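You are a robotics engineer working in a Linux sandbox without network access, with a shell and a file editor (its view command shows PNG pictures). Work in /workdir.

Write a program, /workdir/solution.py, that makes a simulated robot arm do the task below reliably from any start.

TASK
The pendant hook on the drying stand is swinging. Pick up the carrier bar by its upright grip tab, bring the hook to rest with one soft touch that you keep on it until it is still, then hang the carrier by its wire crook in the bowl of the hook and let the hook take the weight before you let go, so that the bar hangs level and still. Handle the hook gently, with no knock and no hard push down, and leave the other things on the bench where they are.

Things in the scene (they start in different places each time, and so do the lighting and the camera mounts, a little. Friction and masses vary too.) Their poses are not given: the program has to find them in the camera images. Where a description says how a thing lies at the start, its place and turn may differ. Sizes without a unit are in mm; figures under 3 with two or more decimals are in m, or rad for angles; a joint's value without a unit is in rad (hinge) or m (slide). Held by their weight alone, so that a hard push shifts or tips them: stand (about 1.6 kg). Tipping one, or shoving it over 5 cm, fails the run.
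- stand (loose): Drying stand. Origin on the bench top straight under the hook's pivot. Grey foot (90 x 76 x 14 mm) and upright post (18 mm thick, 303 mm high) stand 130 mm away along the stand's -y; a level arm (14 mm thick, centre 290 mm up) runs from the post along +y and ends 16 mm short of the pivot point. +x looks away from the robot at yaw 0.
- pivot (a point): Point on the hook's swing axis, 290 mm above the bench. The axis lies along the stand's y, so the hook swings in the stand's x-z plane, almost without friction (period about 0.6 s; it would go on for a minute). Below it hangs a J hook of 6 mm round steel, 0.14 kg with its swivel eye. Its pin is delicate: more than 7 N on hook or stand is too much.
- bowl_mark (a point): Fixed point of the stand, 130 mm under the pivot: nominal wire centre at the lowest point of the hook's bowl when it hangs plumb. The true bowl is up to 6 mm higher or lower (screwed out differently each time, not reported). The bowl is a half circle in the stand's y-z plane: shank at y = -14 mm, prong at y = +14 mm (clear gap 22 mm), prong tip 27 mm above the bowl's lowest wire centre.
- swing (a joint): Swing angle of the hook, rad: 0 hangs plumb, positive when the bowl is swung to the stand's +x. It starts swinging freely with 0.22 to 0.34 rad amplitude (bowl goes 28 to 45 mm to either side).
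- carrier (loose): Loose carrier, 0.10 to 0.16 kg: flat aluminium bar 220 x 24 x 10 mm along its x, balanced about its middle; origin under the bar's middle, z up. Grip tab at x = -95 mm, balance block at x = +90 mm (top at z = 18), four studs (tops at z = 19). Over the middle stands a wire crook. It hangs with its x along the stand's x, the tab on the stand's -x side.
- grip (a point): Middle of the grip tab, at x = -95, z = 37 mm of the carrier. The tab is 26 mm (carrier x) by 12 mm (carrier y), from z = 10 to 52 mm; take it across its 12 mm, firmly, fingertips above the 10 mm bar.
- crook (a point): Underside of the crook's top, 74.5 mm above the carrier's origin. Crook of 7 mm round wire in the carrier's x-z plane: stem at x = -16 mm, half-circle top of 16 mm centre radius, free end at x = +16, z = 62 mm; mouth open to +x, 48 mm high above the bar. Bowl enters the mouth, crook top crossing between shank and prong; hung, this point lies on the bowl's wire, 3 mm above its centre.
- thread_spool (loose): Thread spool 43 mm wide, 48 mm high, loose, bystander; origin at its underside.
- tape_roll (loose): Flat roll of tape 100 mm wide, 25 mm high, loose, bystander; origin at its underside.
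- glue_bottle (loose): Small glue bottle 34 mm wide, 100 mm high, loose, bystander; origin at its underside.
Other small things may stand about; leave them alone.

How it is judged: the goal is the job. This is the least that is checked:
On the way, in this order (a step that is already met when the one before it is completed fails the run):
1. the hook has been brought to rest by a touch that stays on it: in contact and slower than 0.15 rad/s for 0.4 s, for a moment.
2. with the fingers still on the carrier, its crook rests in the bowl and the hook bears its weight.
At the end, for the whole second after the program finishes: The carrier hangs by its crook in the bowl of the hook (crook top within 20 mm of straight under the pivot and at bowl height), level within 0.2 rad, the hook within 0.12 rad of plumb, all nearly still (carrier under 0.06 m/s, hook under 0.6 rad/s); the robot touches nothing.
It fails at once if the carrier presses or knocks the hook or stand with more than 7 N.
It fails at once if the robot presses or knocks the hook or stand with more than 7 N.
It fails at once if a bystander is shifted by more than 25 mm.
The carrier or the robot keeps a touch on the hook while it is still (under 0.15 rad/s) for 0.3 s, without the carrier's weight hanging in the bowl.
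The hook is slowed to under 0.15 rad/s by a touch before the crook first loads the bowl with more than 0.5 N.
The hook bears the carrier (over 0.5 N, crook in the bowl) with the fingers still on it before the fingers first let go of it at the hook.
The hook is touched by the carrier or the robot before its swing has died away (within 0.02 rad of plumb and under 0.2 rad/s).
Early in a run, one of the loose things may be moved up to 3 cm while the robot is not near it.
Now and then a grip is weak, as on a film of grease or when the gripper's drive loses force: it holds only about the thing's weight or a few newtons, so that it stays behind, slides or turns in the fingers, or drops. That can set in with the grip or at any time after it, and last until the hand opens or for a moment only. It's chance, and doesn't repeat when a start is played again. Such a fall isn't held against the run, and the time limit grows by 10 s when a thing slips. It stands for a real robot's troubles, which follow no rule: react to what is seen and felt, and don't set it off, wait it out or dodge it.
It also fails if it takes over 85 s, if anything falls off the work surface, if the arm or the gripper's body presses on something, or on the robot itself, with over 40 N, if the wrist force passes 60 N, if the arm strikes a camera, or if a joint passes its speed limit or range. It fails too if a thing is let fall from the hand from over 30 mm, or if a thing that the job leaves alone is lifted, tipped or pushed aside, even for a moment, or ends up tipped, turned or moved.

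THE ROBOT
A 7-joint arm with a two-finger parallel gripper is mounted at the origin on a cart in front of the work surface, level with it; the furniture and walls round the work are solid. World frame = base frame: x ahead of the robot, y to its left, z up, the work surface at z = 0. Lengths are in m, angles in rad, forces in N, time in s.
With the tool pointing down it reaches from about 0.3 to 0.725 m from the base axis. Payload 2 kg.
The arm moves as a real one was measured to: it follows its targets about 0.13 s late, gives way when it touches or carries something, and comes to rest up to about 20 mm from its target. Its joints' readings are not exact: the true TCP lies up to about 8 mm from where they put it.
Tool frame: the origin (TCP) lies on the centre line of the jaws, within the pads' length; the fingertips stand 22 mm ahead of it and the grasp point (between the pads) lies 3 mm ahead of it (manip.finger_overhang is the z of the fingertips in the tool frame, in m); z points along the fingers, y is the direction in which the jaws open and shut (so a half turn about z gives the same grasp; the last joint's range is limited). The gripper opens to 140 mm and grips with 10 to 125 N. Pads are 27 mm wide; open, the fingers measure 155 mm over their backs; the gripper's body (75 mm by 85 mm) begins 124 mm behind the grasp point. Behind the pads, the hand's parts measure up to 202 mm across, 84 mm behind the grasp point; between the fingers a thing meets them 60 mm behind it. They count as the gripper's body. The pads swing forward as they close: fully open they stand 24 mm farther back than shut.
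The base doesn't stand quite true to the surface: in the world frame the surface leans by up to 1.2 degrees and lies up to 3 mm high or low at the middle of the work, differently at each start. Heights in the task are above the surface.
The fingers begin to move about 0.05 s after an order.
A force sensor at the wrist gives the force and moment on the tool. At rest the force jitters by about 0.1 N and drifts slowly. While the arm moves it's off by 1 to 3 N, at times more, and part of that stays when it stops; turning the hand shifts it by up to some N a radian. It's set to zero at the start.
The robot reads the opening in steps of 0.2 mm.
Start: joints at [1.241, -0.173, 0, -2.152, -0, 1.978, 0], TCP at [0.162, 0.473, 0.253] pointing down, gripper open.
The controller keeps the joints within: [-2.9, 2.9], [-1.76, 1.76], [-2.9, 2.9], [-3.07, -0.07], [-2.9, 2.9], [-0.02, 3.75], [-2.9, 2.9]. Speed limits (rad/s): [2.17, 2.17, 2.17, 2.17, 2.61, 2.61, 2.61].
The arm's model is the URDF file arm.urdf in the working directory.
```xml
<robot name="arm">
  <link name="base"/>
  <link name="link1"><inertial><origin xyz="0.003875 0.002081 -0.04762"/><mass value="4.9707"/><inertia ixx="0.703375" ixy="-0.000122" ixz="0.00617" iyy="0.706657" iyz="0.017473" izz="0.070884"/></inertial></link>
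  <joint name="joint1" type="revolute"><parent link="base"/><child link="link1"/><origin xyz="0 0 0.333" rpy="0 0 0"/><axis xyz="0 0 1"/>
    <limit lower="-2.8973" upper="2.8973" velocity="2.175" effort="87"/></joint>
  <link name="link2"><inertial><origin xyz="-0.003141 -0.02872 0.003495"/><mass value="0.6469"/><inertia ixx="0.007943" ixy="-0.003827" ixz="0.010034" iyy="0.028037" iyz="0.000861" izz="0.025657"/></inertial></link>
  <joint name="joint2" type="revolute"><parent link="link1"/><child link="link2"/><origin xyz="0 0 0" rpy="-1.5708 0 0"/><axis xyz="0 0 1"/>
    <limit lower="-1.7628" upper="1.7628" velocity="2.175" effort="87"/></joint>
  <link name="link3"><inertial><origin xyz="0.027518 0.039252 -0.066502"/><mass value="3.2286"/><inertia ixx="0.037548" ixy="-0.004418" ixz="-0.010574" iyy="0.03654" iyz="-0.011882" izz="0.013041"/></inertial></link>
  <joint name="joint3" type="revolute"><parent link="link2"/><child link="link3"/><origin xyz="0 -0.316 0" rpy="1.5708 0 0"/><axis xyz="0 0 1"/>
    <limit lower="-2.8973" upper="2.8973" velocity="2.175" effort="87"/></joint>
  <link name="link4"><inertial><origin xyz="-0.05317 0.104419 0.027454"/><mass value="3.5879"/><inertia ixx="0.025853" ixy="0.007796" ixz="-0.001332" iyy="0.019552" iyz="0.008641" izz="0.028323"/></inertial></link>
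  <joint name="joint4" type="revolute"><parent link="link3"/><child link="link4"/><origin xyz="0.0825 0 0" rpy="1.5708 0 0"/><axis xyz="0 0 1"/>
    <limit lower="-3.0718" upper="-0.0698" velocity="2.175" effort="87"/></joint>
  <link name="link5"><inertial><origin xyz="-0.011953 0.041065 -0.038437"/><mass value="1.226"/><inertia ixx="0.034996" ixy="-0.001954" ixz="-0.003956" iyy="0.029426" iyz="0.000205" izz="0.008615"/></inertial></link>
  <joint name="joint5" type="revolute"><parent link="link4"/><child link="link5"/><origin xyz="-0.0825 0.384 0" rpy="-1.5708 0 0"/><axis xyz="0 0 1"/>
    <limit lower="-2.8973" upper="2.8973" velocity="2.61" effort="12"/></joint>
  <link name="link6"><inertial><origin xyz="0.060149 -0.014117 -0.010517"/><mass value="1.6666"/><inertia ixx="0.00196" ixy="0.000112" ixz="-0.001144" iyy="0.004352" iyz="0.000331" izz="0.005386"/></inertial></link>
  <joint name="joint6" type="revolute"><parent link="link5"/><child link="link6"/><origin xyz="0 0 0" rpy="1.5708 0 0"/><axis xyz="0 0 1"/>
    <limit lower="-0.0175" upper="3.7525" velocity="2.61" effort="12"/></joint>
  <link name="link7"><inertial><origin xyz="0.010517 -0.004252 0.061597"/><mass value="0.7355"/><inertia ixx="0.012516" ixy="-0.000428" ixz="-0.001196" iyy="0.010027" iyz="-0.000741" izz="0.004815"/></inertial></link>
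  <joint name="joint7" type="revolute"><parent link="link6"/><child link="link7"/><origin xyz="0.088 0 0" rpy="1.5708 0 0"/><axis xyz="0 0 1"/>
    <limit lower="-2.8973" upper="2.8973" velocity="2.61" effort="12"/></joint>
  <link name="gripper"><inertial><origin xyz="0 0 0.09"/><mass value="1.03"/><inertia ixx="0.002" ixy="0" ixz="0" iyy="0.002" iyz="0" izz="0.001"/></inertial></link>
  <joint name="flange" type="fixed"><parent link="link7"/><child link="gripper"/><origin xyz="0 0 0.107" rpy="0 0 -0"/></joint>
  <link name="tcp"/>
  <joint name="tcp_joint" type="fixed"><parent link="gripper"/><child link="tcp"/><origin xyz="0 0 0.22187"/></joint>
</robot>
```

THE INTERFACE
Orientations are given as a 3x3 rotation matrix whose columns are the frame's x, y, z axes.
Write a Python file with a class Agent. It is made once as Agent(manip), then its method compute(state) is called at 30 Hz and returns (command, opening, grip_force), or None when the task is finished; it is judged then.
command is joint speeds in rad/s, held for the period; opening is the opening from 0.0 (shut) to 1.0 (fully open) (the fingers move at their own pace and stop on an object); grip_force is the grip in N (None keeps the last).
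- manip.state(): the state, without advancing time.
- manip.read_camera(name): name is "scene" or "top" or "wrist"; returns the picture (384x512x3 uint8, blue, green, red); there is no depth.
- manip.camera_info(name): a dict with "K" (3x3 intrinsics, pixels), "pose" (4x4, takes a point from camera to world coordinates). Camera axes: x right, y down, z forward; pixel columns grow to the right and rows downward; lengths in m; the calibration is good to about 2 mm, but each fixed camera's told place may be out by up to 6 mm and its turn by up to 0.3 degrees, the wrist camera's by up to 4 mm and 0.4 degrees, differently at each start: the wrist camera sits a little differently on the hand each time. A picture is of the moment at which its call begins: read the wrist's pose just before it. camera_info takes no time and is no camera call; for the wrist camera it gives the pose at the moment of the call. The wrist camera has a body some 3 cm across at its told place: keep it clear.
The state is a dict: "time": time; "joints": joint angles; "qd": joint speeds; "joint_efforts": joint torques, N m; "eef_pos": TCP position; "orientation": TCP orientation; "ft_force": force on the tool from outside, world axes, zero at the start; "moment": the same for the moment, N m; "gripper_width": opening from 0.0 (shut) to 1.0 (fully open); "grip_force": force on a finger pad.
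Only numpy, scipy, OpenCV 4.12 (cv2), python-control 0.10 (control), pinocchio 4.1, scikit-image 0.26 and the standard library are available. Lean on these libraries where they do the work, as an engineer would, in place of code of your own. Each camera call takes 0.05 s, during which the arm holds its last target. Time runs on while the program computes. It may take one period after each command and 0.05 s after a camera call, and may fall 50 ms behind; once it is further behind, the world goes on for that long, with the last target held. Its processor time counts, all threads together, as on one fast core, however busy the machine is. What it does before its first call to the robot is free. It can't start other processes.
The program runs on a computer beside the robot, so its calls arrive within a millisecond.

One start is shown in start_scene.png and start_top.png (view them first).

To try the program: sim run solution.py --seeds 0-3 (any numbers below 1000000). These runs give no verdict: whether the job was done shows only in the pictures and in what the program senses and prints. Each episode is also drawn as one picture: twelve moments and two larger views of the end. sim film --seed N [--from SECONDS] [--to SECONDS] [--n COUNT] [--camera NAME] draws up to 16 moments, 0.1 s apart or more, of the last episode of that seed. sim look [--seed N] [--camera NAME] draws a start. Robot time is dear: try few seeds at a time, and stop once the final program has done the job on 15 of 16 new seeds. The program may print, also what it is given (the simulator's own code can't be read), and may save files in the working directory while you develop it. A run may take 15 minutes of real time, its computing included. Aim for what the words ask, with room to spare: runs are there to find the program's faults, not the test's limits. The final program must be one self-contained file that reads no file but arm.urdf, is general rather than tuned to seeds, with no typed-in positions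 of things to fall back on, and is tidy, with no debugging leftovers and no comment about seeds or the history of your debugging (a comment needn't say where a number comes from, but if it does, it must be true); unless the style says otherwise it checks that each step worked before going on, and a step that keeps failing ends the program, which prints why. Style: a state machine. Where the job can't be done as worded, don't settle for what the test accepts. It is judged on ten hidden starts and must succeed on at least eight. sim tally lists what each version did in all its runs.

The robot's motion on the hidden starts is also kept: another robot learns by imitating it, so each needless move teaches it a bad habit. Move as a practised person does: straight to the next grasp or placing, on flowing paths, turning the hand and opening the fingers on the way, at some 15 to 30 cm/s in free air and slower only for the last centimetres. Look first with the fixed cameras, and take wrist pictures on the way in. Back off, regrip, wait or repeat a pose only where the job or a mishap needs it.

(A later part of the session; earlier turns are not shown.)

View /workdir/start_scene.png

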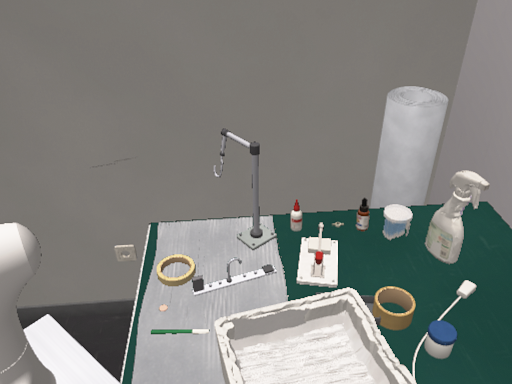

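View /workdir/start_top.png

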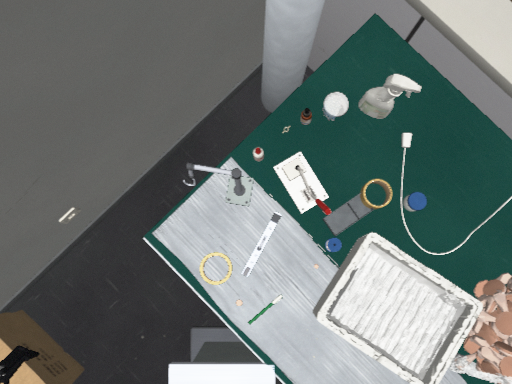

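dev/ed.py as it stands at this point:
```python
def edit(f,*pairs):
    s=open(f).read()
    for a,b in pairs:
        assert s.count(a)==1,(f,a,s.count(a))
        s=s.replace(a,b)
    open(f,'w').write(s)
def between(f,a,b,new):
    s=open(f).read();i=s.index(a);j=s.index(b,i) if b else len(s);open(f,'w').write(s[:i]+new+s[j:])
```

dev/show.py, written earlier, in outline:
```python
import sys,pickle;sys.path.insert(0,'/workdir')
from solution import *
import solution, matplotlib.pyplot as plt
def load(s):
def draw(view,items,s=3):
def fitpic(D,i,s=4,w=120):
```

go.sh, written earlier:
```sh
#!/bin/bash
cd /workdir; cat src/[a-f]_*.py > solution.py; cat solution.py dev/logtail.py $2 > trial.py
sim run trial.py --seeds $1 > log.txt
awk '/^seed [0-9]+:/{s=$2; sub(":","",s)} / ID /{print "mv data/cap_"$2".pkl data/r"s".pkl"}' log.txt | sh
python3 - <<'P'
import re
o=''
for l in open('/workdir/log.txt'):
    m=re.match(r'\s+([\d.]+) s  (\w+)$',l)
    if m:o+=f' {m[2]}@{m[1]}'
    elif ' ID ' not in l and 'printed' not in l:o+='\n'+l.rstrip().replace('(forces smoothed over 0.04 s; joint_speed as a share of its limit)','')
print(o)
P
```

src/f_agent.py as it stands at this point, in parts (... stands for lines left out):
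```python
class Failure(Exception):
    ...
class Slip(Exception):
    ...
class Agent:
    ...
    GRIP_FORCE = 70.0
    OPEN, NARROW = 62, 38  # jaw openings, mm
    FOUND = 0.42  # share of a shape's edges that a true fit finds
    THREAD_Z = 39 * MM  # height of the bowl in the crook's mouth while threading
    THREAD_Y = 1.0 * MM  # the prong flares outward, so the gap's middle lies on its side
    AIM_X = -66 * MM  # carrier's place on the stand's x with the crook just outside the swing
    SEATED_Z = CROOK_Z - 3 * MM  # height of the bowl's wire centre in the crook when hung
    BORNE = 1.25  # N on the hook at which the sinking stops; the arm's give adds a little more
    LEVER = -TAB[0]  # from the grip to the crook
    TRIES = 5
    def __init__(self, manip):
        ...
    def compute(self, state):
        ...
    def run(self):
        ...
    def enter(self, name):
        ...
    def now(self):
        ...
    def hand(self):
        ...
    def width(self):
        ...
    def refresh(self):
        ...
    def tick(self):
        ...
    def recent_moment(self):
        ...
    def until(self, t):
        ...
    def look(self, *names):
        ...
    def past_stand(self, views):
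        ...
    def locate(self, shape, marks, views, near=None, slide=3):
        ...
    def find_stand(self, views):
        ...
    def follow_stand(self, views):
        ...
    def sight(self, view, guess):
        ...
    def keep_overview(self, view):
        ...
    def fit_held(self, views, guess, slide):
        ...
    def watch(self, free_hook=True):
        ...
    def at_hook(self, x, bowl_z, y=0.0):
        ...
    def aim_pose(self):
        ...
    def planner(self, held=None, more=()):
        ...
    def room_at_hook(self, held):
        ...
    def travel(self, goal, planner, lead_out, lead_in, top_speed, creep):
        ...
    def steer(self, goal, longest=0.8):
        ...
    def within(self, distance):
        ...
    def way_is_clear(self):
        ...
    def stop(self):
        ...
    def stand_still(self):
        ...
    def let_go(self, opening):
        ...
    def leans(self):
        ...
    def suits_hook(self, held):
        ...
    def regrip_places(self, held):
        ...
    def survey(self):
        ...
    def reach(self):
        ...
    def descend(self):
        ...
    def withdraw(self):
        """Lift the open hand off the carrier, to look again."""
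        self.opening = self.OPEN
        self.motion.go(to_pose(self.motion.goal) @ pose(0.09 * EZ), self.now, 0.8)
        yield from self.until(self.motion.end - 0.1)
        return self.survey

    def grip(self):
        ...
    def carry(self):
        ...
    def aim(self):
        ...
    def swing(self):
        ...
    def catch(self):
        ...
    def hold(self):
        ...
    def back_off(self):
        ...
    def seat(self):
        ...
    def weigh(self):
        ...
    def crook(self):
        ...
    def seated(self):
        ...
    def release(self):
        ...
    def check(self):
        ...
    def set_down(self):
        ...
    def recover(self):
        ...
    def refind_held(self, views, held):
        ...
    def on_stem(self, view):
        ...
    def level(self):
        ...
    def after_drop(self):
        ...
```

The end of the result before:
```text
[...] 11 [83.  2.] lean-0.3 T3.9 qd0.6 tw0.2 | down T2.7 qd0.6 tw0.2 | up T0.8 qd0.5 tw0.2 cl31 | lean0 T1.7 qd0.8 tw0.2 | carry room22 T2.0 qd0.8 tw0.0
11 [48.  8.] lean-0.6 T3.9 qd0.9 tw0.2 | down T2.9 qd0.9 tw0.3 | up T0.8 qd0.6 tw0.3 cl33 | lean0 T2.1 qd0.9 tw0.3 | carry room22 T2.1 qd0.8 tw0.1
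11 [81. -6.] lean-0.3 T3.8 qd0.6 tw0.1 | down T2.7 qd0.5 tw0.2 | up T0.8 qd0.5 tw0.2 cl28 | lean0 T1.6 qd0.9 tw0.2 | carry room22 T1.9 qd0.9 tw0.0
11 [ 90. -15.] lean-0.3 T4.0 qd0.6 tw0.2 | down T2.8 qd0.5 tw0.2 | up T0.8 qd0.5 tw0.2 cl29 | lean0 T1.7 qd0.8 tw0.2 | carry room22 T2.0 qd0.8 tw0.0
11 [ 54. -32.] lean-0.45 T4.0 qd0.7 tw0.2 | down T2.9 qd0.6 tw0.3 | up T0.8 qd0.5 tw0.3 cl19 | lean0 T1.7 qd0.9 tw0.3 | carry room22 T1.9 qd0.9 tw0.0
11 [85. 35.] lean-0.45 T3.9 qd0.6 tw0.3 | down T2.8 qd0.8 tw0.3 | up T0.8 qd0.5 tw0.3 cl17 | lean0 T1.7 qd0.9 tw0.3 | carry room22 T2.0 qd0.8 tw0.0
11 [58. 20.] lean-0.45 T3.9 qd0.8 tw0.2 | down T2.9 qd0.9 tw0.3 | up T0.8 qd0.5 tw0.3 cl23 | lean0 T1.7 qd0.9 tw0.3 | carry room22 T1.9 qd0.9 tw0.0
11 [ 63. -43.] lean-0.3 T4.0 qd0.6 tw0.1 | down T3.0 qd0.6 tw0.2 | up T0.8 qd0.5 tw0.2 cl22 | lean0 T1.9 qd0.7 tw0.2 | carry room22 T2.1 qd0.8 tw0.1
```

```bash
cd /workdir; python3 - <<'E'
import sys;sys.path.insert(0,'dev')
from ed import *
edit('src/f_agent.py',('''        self.motion.go(to_pose(self.motion.goal) @ pose(0.09 * EZ), self.now, 0.8)
''','''        H = to_pose(self.motion.goal)
        ways = [H @ pose(0.08 * EZ), H @ pose(0.055 * EZ), pose(0.055 * EZ) @ H]
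        self.motion.go(ways[np.argmax(np.minimum(self.planner().clearance(ways), 20 * MM))], self.now, 0.7)
'''))
E
cat > dev/inj_base.py <<'E'

class _P:
    def __init__(s,m): s.m=m; s.mask=None
    def __getattr__(s,k): return getattr(s.m,k)
    def state(s): return s.fix(s.m.state())
    def fix(s,st):
        if s.mask is not None and st['gripper_width']*140>4: st=dict(st,grip_force=70.,gripper_width=10/140)
        return st
_B2=Agent
class Agent(_B2):
    def __init__(s,m): s.px=_P(m); s.t0=None; s.over=False; super().__init__(s.px)
    def compute(s,st):
        r=super().compute(s.px.fix(st))
        if r is None: return r
        t=s.now; e=[x for x,n in s.S if n==_WHEN]
        if s.t0 is None and e and t>=e[0]+_AFTER: s.t0=t; s.n=0; print('INJECT',round(t,2))
        if s.t0 is not None and not s.over:
            s.px.mask=1; s.n+=1
            if r[1]>0 or t>s.t0+_DUR+.35: s.over=True; s.px.mask=None
            elif t<s.t0+_DUR or s.n==1: return r[0],_OPEN/140,_FORCE
        return r
E
cat > dev/inj.sh <<'E'
#!/bin/bash
# seeds state after duration opening force
cd /workdir; (cat dev/inj_base.py; echo "_WHEN,_AFTER,_DUR,_OPEN,_FORCE='$2',$3,$4,$5,$6") > dev/inj.py; dev/go.sh $1 dev/inj.py
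E
chmod +x dev/inj.sh; dev/inj.sh 12 carry 0.9 60 0 10;  dev/inj.sh 13 carry 0.9 0.1 13 70
```

```text

seed 12: ran (15.36 s, 0.36 s of it while the program computed)
  peaks : {'wrist_N': 4.56, 'joint_speed': 0.44} survey@0.0 reach@0.2 descend@2.8 grip@4.1 carry@4.5
    INJECT 5.43 aim@6.7 catch@7.4 hold@9.1 seat@9.9 weigh@11.3
     12.7 s  the crook rests in the bowl, which takes 1.7 N off the hand release@12.7 check@13.3
     14.0 s  done: the carrier hangs 0.00 rad off level, moving 0.016 m/s
seed 12 drawn, picture: /workdir/pics/film_37_12.png
1 run

seed 13: ran (28.33 s, 2.37 s of it while the program computed)
  peaks : {'wrist_N': 9.12, 'joint_speed': 0.41} survey@0.0 reach@0.2 descend@2.9 grip@4.2 carry@4.6
    INJECT 5.53
      5.8 s  slip: the fingers are empty recover@5.8
      6.3 s  the carrier has left the fingers survey@6.8 reach@6.9 descend@7.1 grip@8.6 carry@9.0
     10.4 s  slip: the carrier is not where it was in the fingers recover@10.4
     12.8 s  the carrier has turned 0.02 rad in the fingers set_down@12.8 withdraw@15.4 survey@16.0 reach@16.2 descend@16.3 grip@17.5 carry@17.9 aim@19.7 catch@20.2 hold@22.0 seat@22.8 weigh@24.2
     25.6 s  the crook rests in the bowl, which takes 1.7 N off the hand release@25.6 check@26.2
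     26.9 s  done: the carrier hangs 0.01 rad off level, moving 0.018 m/s
seed 13 drawn, picture: /workdir/pics/film_38_13.png
1 run
```

```bash
cd /workdir; python3 dev/show.py 13 | awk '$2>5 && $2<11' | head -50; python3 - <<'E'
import sys;sys.path.insert(0,'dev')
from show import *
D=load(13);I=[i for i,f in enumerate(D['F']) if 6.5<f[0]<10.5 and f[1]!='STAND'];sheet(sum([fitpic(D,i) for i in I[:10]],[])[:16])
E
```

View /workdir/m.png

```text
17 5.20 CARRIER 2 [ 89.4 -18.4 -30.8 -56.7  31.9  -0.9] 0.67
18 5.57 CARRIER 2 [ 87.5 -16.7 -29.3 -51.9  33.   -1.5] 0.63
19 6.80 STAND 2 [610.  174.8  15.4 -65.    9.4   3.8] 0.64
20 6.80 CARRIER_RESTING 2 [ 432.2  -78.6   15.5 -341.1    4.8    3. ] 0.75
21 7.45 CARRIER_RESTING 1 [ 440.6  -70.3   15.9 -341.4    3.8    3.1] 0.15
22 7.45 CARRIER_RESTING 1 [ 459.1  -76.7   14.  -339.     7.8    2.3] 0.45
23 7.45 CARRIER_RESTING 1 [ 460.9  -77.5    8.3 -337.7    6.2    2.2] 0.52
24 7.87 CARRIER_RESTING 1 [ 462.8  -78.4    4.  -335.6    1.5    3.2] 0.70
25 8.88 STAND 2 [609.9 174.8  15.5 -63.5   9.2   4.1] 0.64
26 8.88 CARRIER_RESTING 2 [ 444.3  -79.3   14.1 -346.2    0.1    0.3] 0.28
27 9.57 CARRIER 2 [ 97.1  -6.2 -40.6   0.2  18.2  -0.1] 0.37
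28 9.94 CARRIER 2 [ 97.9  -3.3 -40.8  -9.   14.9  -0.3] 0.36
29 10.31 CARRIER 2 [ 96.8   0.2 -41.4  -8.5  13.   -0.2] 0.31
30 10.81 CARRIER 2 [ 96.1   1.2 -41.  -12.4   9.   -0.1] 0.36
31 10.81 CARRIER 2 [ 96.5   1.1 -41.  -10.8   9.7  -0.6] 0.36
32 10.81 CARRIER 2 [ 96.2   1.2 -40.8 -15.2   5.4   0.5] 0.35
33 10.81 CARRIER 2 [ 96.    1.1 -41.1  -9.2  15.6  -0.8] 0.36
34 10.81 CARRIER 2 [  98.8   -5.9  -18.8    4.4 -149.3   -0.5] 0.20
35 10.81 CARRIER 2 [ 92.5   6.9 -61.2   3.  294.8   0.7] 0.16
36 10.81 CARRIER 2 [ 78.8   6.9 -66.7  49.9 470.2  20. ] 0.18
37 10.81 CARRIER 2 [ 72.9  -8.7 -92.2   5.8 460.4   2.7] 0.17
38 10.81 CARRIER 2 [  77.5    8.3 -103.7  -13.5  487.1   -7.1] 0.18
39 10.81 CARRIER 2 [ 49.   -4.  -81.6   0.7 556.8   0.3] 0.19
40 10.81 CARRIER 2 [ 51.7   0.6 -80.8 -26.5 608.9 -15.9] 0.18
41 10.81 CARRIER 2 [ 38.2   0.3 -77.7 -10.6 689.1  -7.2] 0.19
42 10.81 CARRIER 2 [ 35.3   3.4 -85.7  -6.5 764.3  -4.7] 0.19
43 10.81 CARRIER 2 [ 23.1   2.8 -89.5  -5.6 891.2  -4.4] 0.16
44 10.81 CARRIER 2 [ 28.1   3.8 -95.7  -2.9 985.2  -2.7] 0.12
45 10.81 CARRIER 2 [  11.5    6.3  -94.2   -6.3 1040.8   -5.5] 0.16
46 10.81 CARRIER 2 [   7.5   -9.8 -113.7   12.  1160.2   10.9] 0.13
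47 10.81 CARRIER 2 [   1.7   -8.4 -117.3   96.6 1230.    91.1] 0.15
48 10.81 CARRIER 2 [  -6.4  -13.8 -117.6   19.4 1290.7   18.2] 0.17
49 10.81 CARRIER 2 [ -25.1   -4.6 -108.4 -125.6 1384.1 -123.5] 0.17
50 10.81 CARRIER 2 [ -30.9   -7.7 -103.2 -127.4 1463.8 -126.3] 0.17
51 10.81 CARRIER 2 [ -41.7    2.4  -97.3   16.7 1540.5   16.6] 0.19
52 10.81 CARRIER 2 [ 103.6   -5.3  -25.1    7.4 -199.6   -1.3] 0.18
53 10.81 CARRIER 2 [ 105.5   -7.5  -13.7   -6.2 -307.5    1.9] 0.17
54 10.81 CARRIER 2 [ 105.1   -9.6   -4.9   -9.2 -403.6    3.9] 0.22
```

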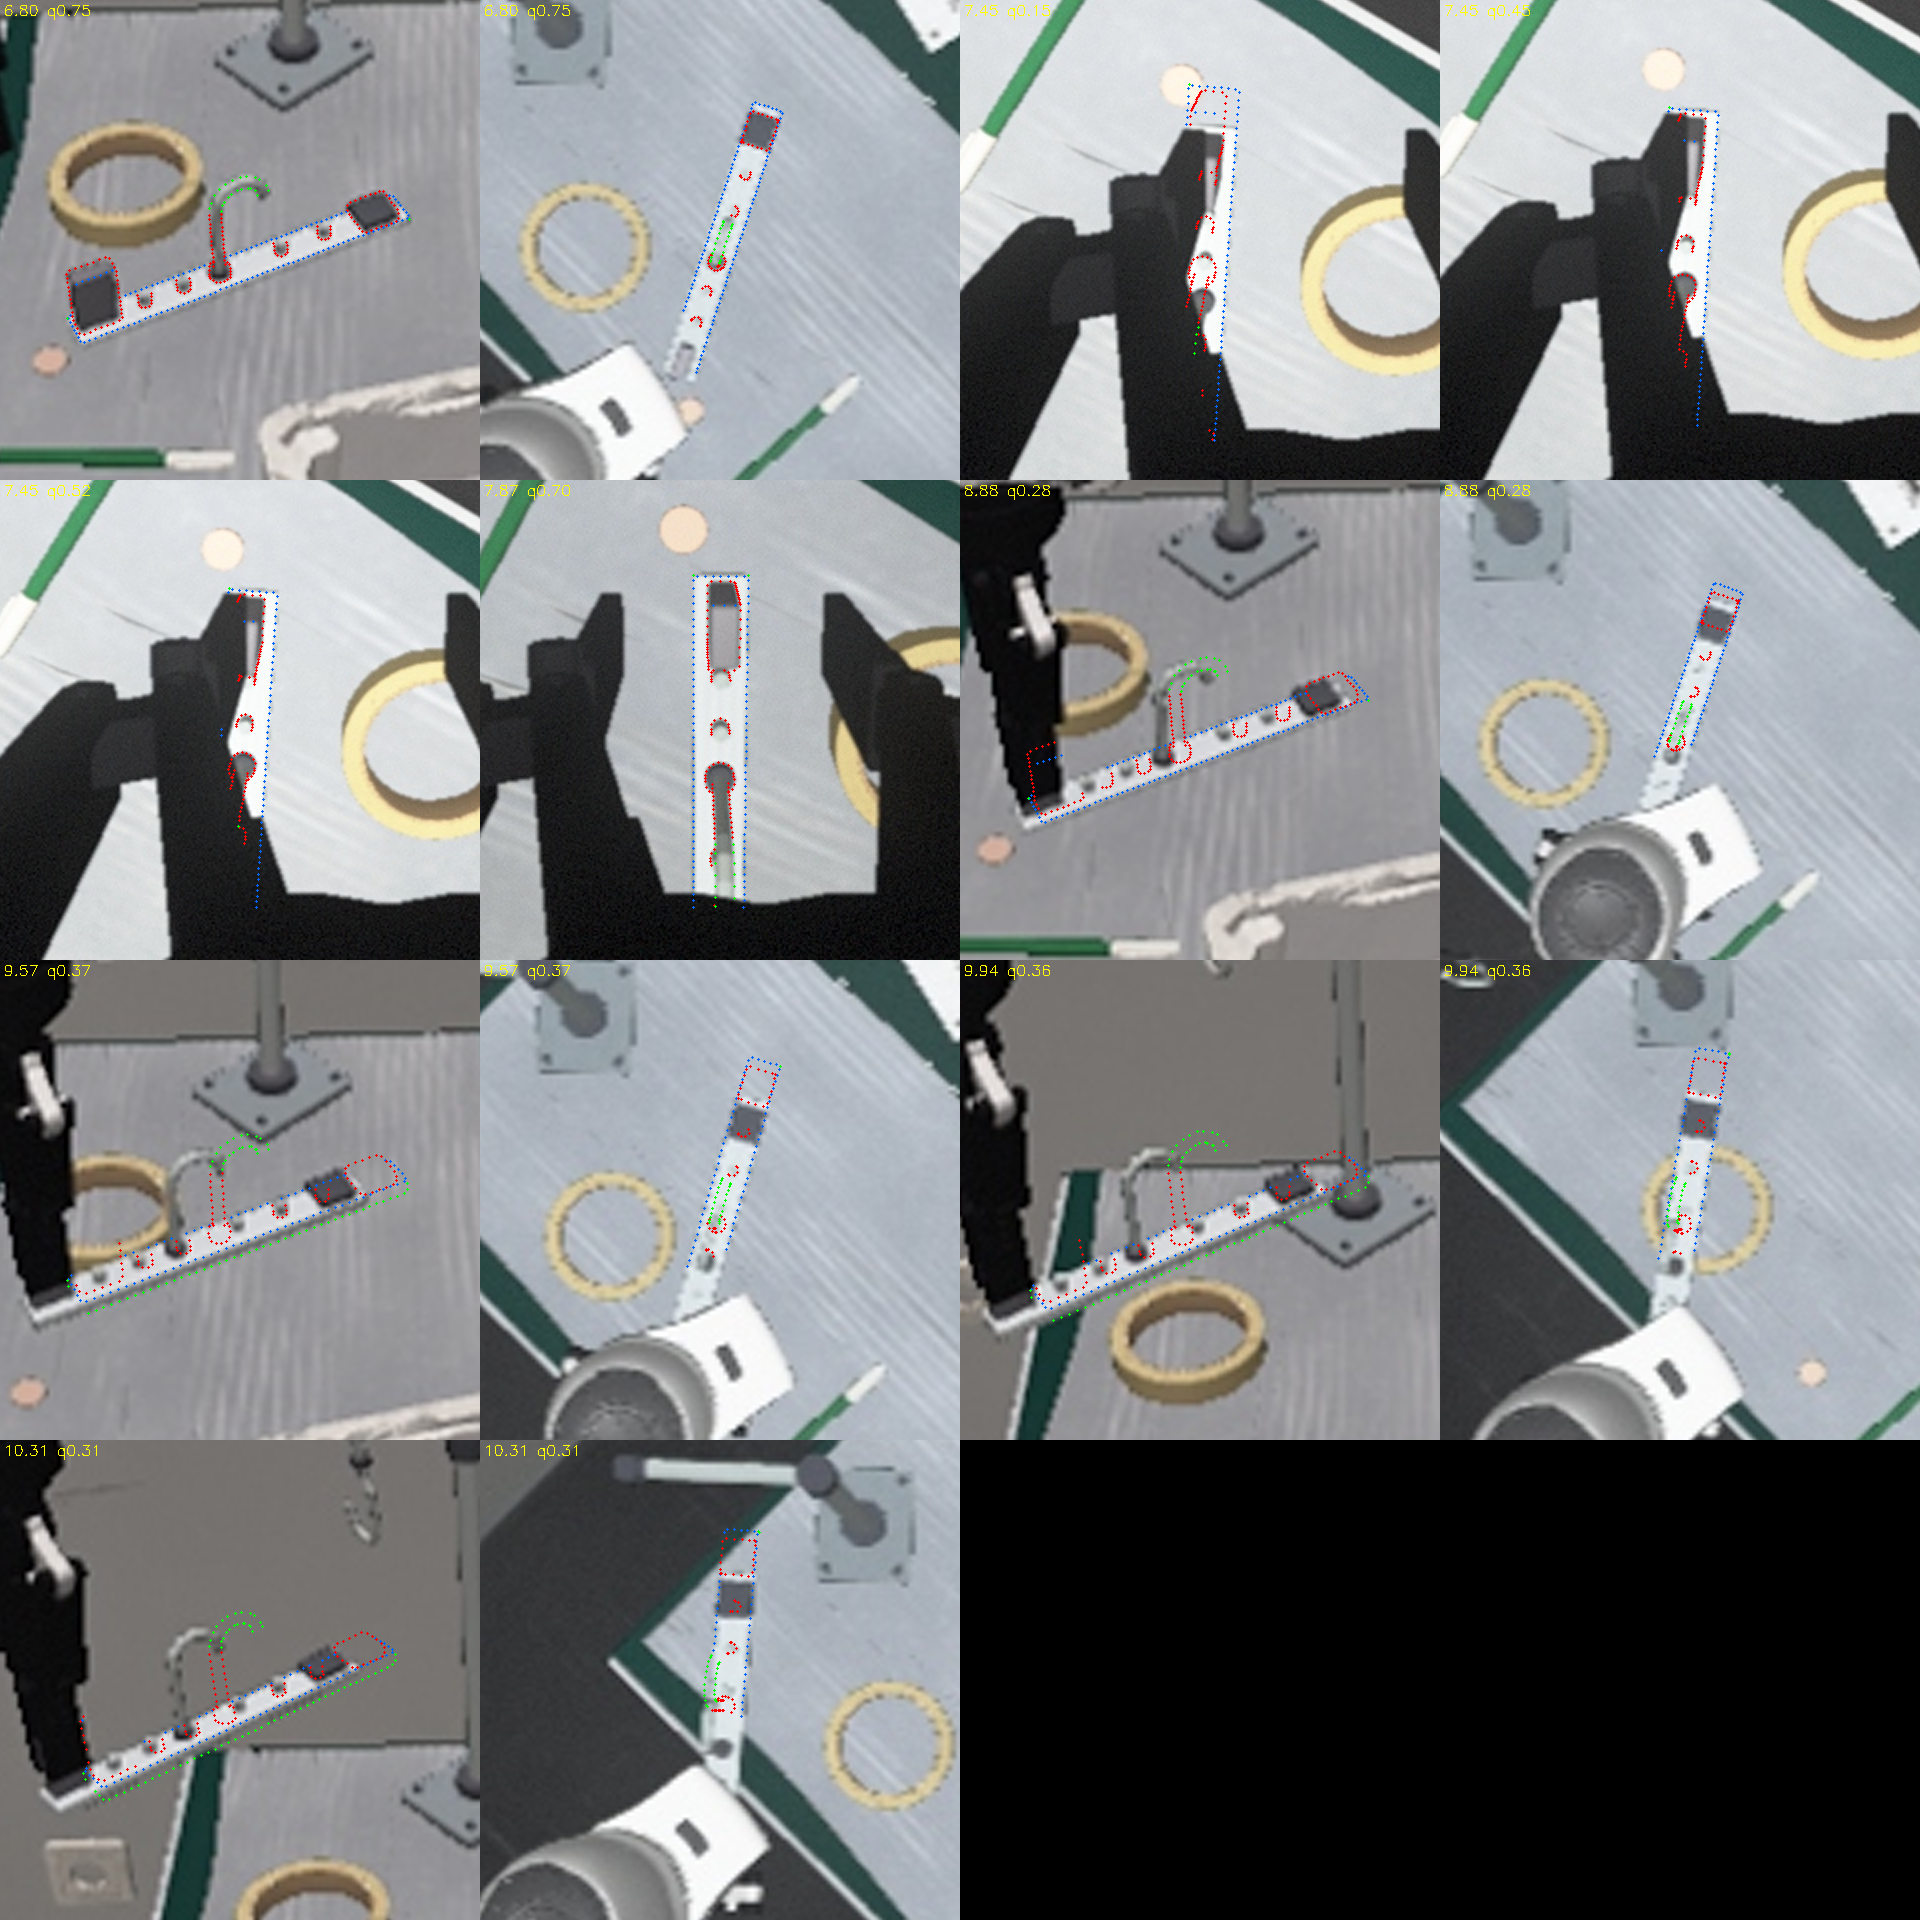

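```bash
cd /workdir; python3 dev/show.py 13 | head -19; python3 - <<'E'
import sys;sys.path.insert(0,'dev')
from show import *
D=load(13);I=[i for i,f in enumerate(D['F']) if 2<f[0]<5.5 and f[1]!='STAND'];sheet(sum([fitpic(D,i) for i in I[:10]],[])[:16])
E
```

View /workdir/m.png

```text
0 0.03 STAND 2 [640.8 176.    1.6 -66.3   8.    3.6] 0.64
1 0.03 STAND 2 [638.9 176.3   1.2 -64.2   9.3   3.9] 0.64
2 0.03 STAND 2 [640.6 177.7   1.9 -66.    8.2   4.1] 0.64
3 0.03 STAND 2 [ 649.2  177.7    0.9 -102.6    6.9    2. ] 0.53
4 0.03 STAND 2 [ 636.2   37.5   -4.  3052.5   -9.9   28.7] 0.22
5 0.03 STAND 2 [638.9 176.4   2.3 -64.2   9.1   4.1] 0.64
6 0.03 CARRIER_RESTING 2 [ 507.8 -199.6    0.7 -558.    10.    -2.5] 0.70
7 1.99 STAND 2 [639.3 176.4   2.3 -67.1   9.2   3.9] 0.64
8 1.99 CARRIER_RESTING 2 [ 507.8 -199.5    0.6 -556.7   13.4   -5.6] 0.70
9 2.73 STAND 2 [639.3 176.5   2.1 -66.9   9.3   4. ] 0.64
10 2.73 CARRIER_RESTING 2 [ 507.8 -199.5    0.6 -556.8   13.5   -5.4] 0.70
11 3.16 CARRIER_RESTING 1 [ 508.5 -203.3    1.7 -562.4    4.6   -5.4] 0.57
12 3.41 CARRIER_RESTING 1 [ 503.5 -212.3   -6.3 -569.3   -9.5   -9.3] 0.25
13 3.41 CARRIER_RESTING 1 [ 490.4 -203.6    0.9 -575.7   -7.2   -7.8] 0.23
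14 3.41 CARRIER_RESTING 1 [ 491.  -204.2   -4.  -578.    -4.9  -13.4] 0.26
15 4.49 STAND 2 [638.5 176.4   3.7 -62.6   9.9   4.3] 0.57
16 4.49 CARRIER_RESTING 2 [ 533.4 -207.9  -12.  -641.1    3.7    2.2] 0.50
17 5.20 CARRIER 2 [ 89.4 -18.4 -30.8 -56.7  31.9  -0.9] 0.67
18 5.57 CARRIER 2 [ 87.5 -16.7 -29.3 -51.9  33.   -1.5] 0.63
```

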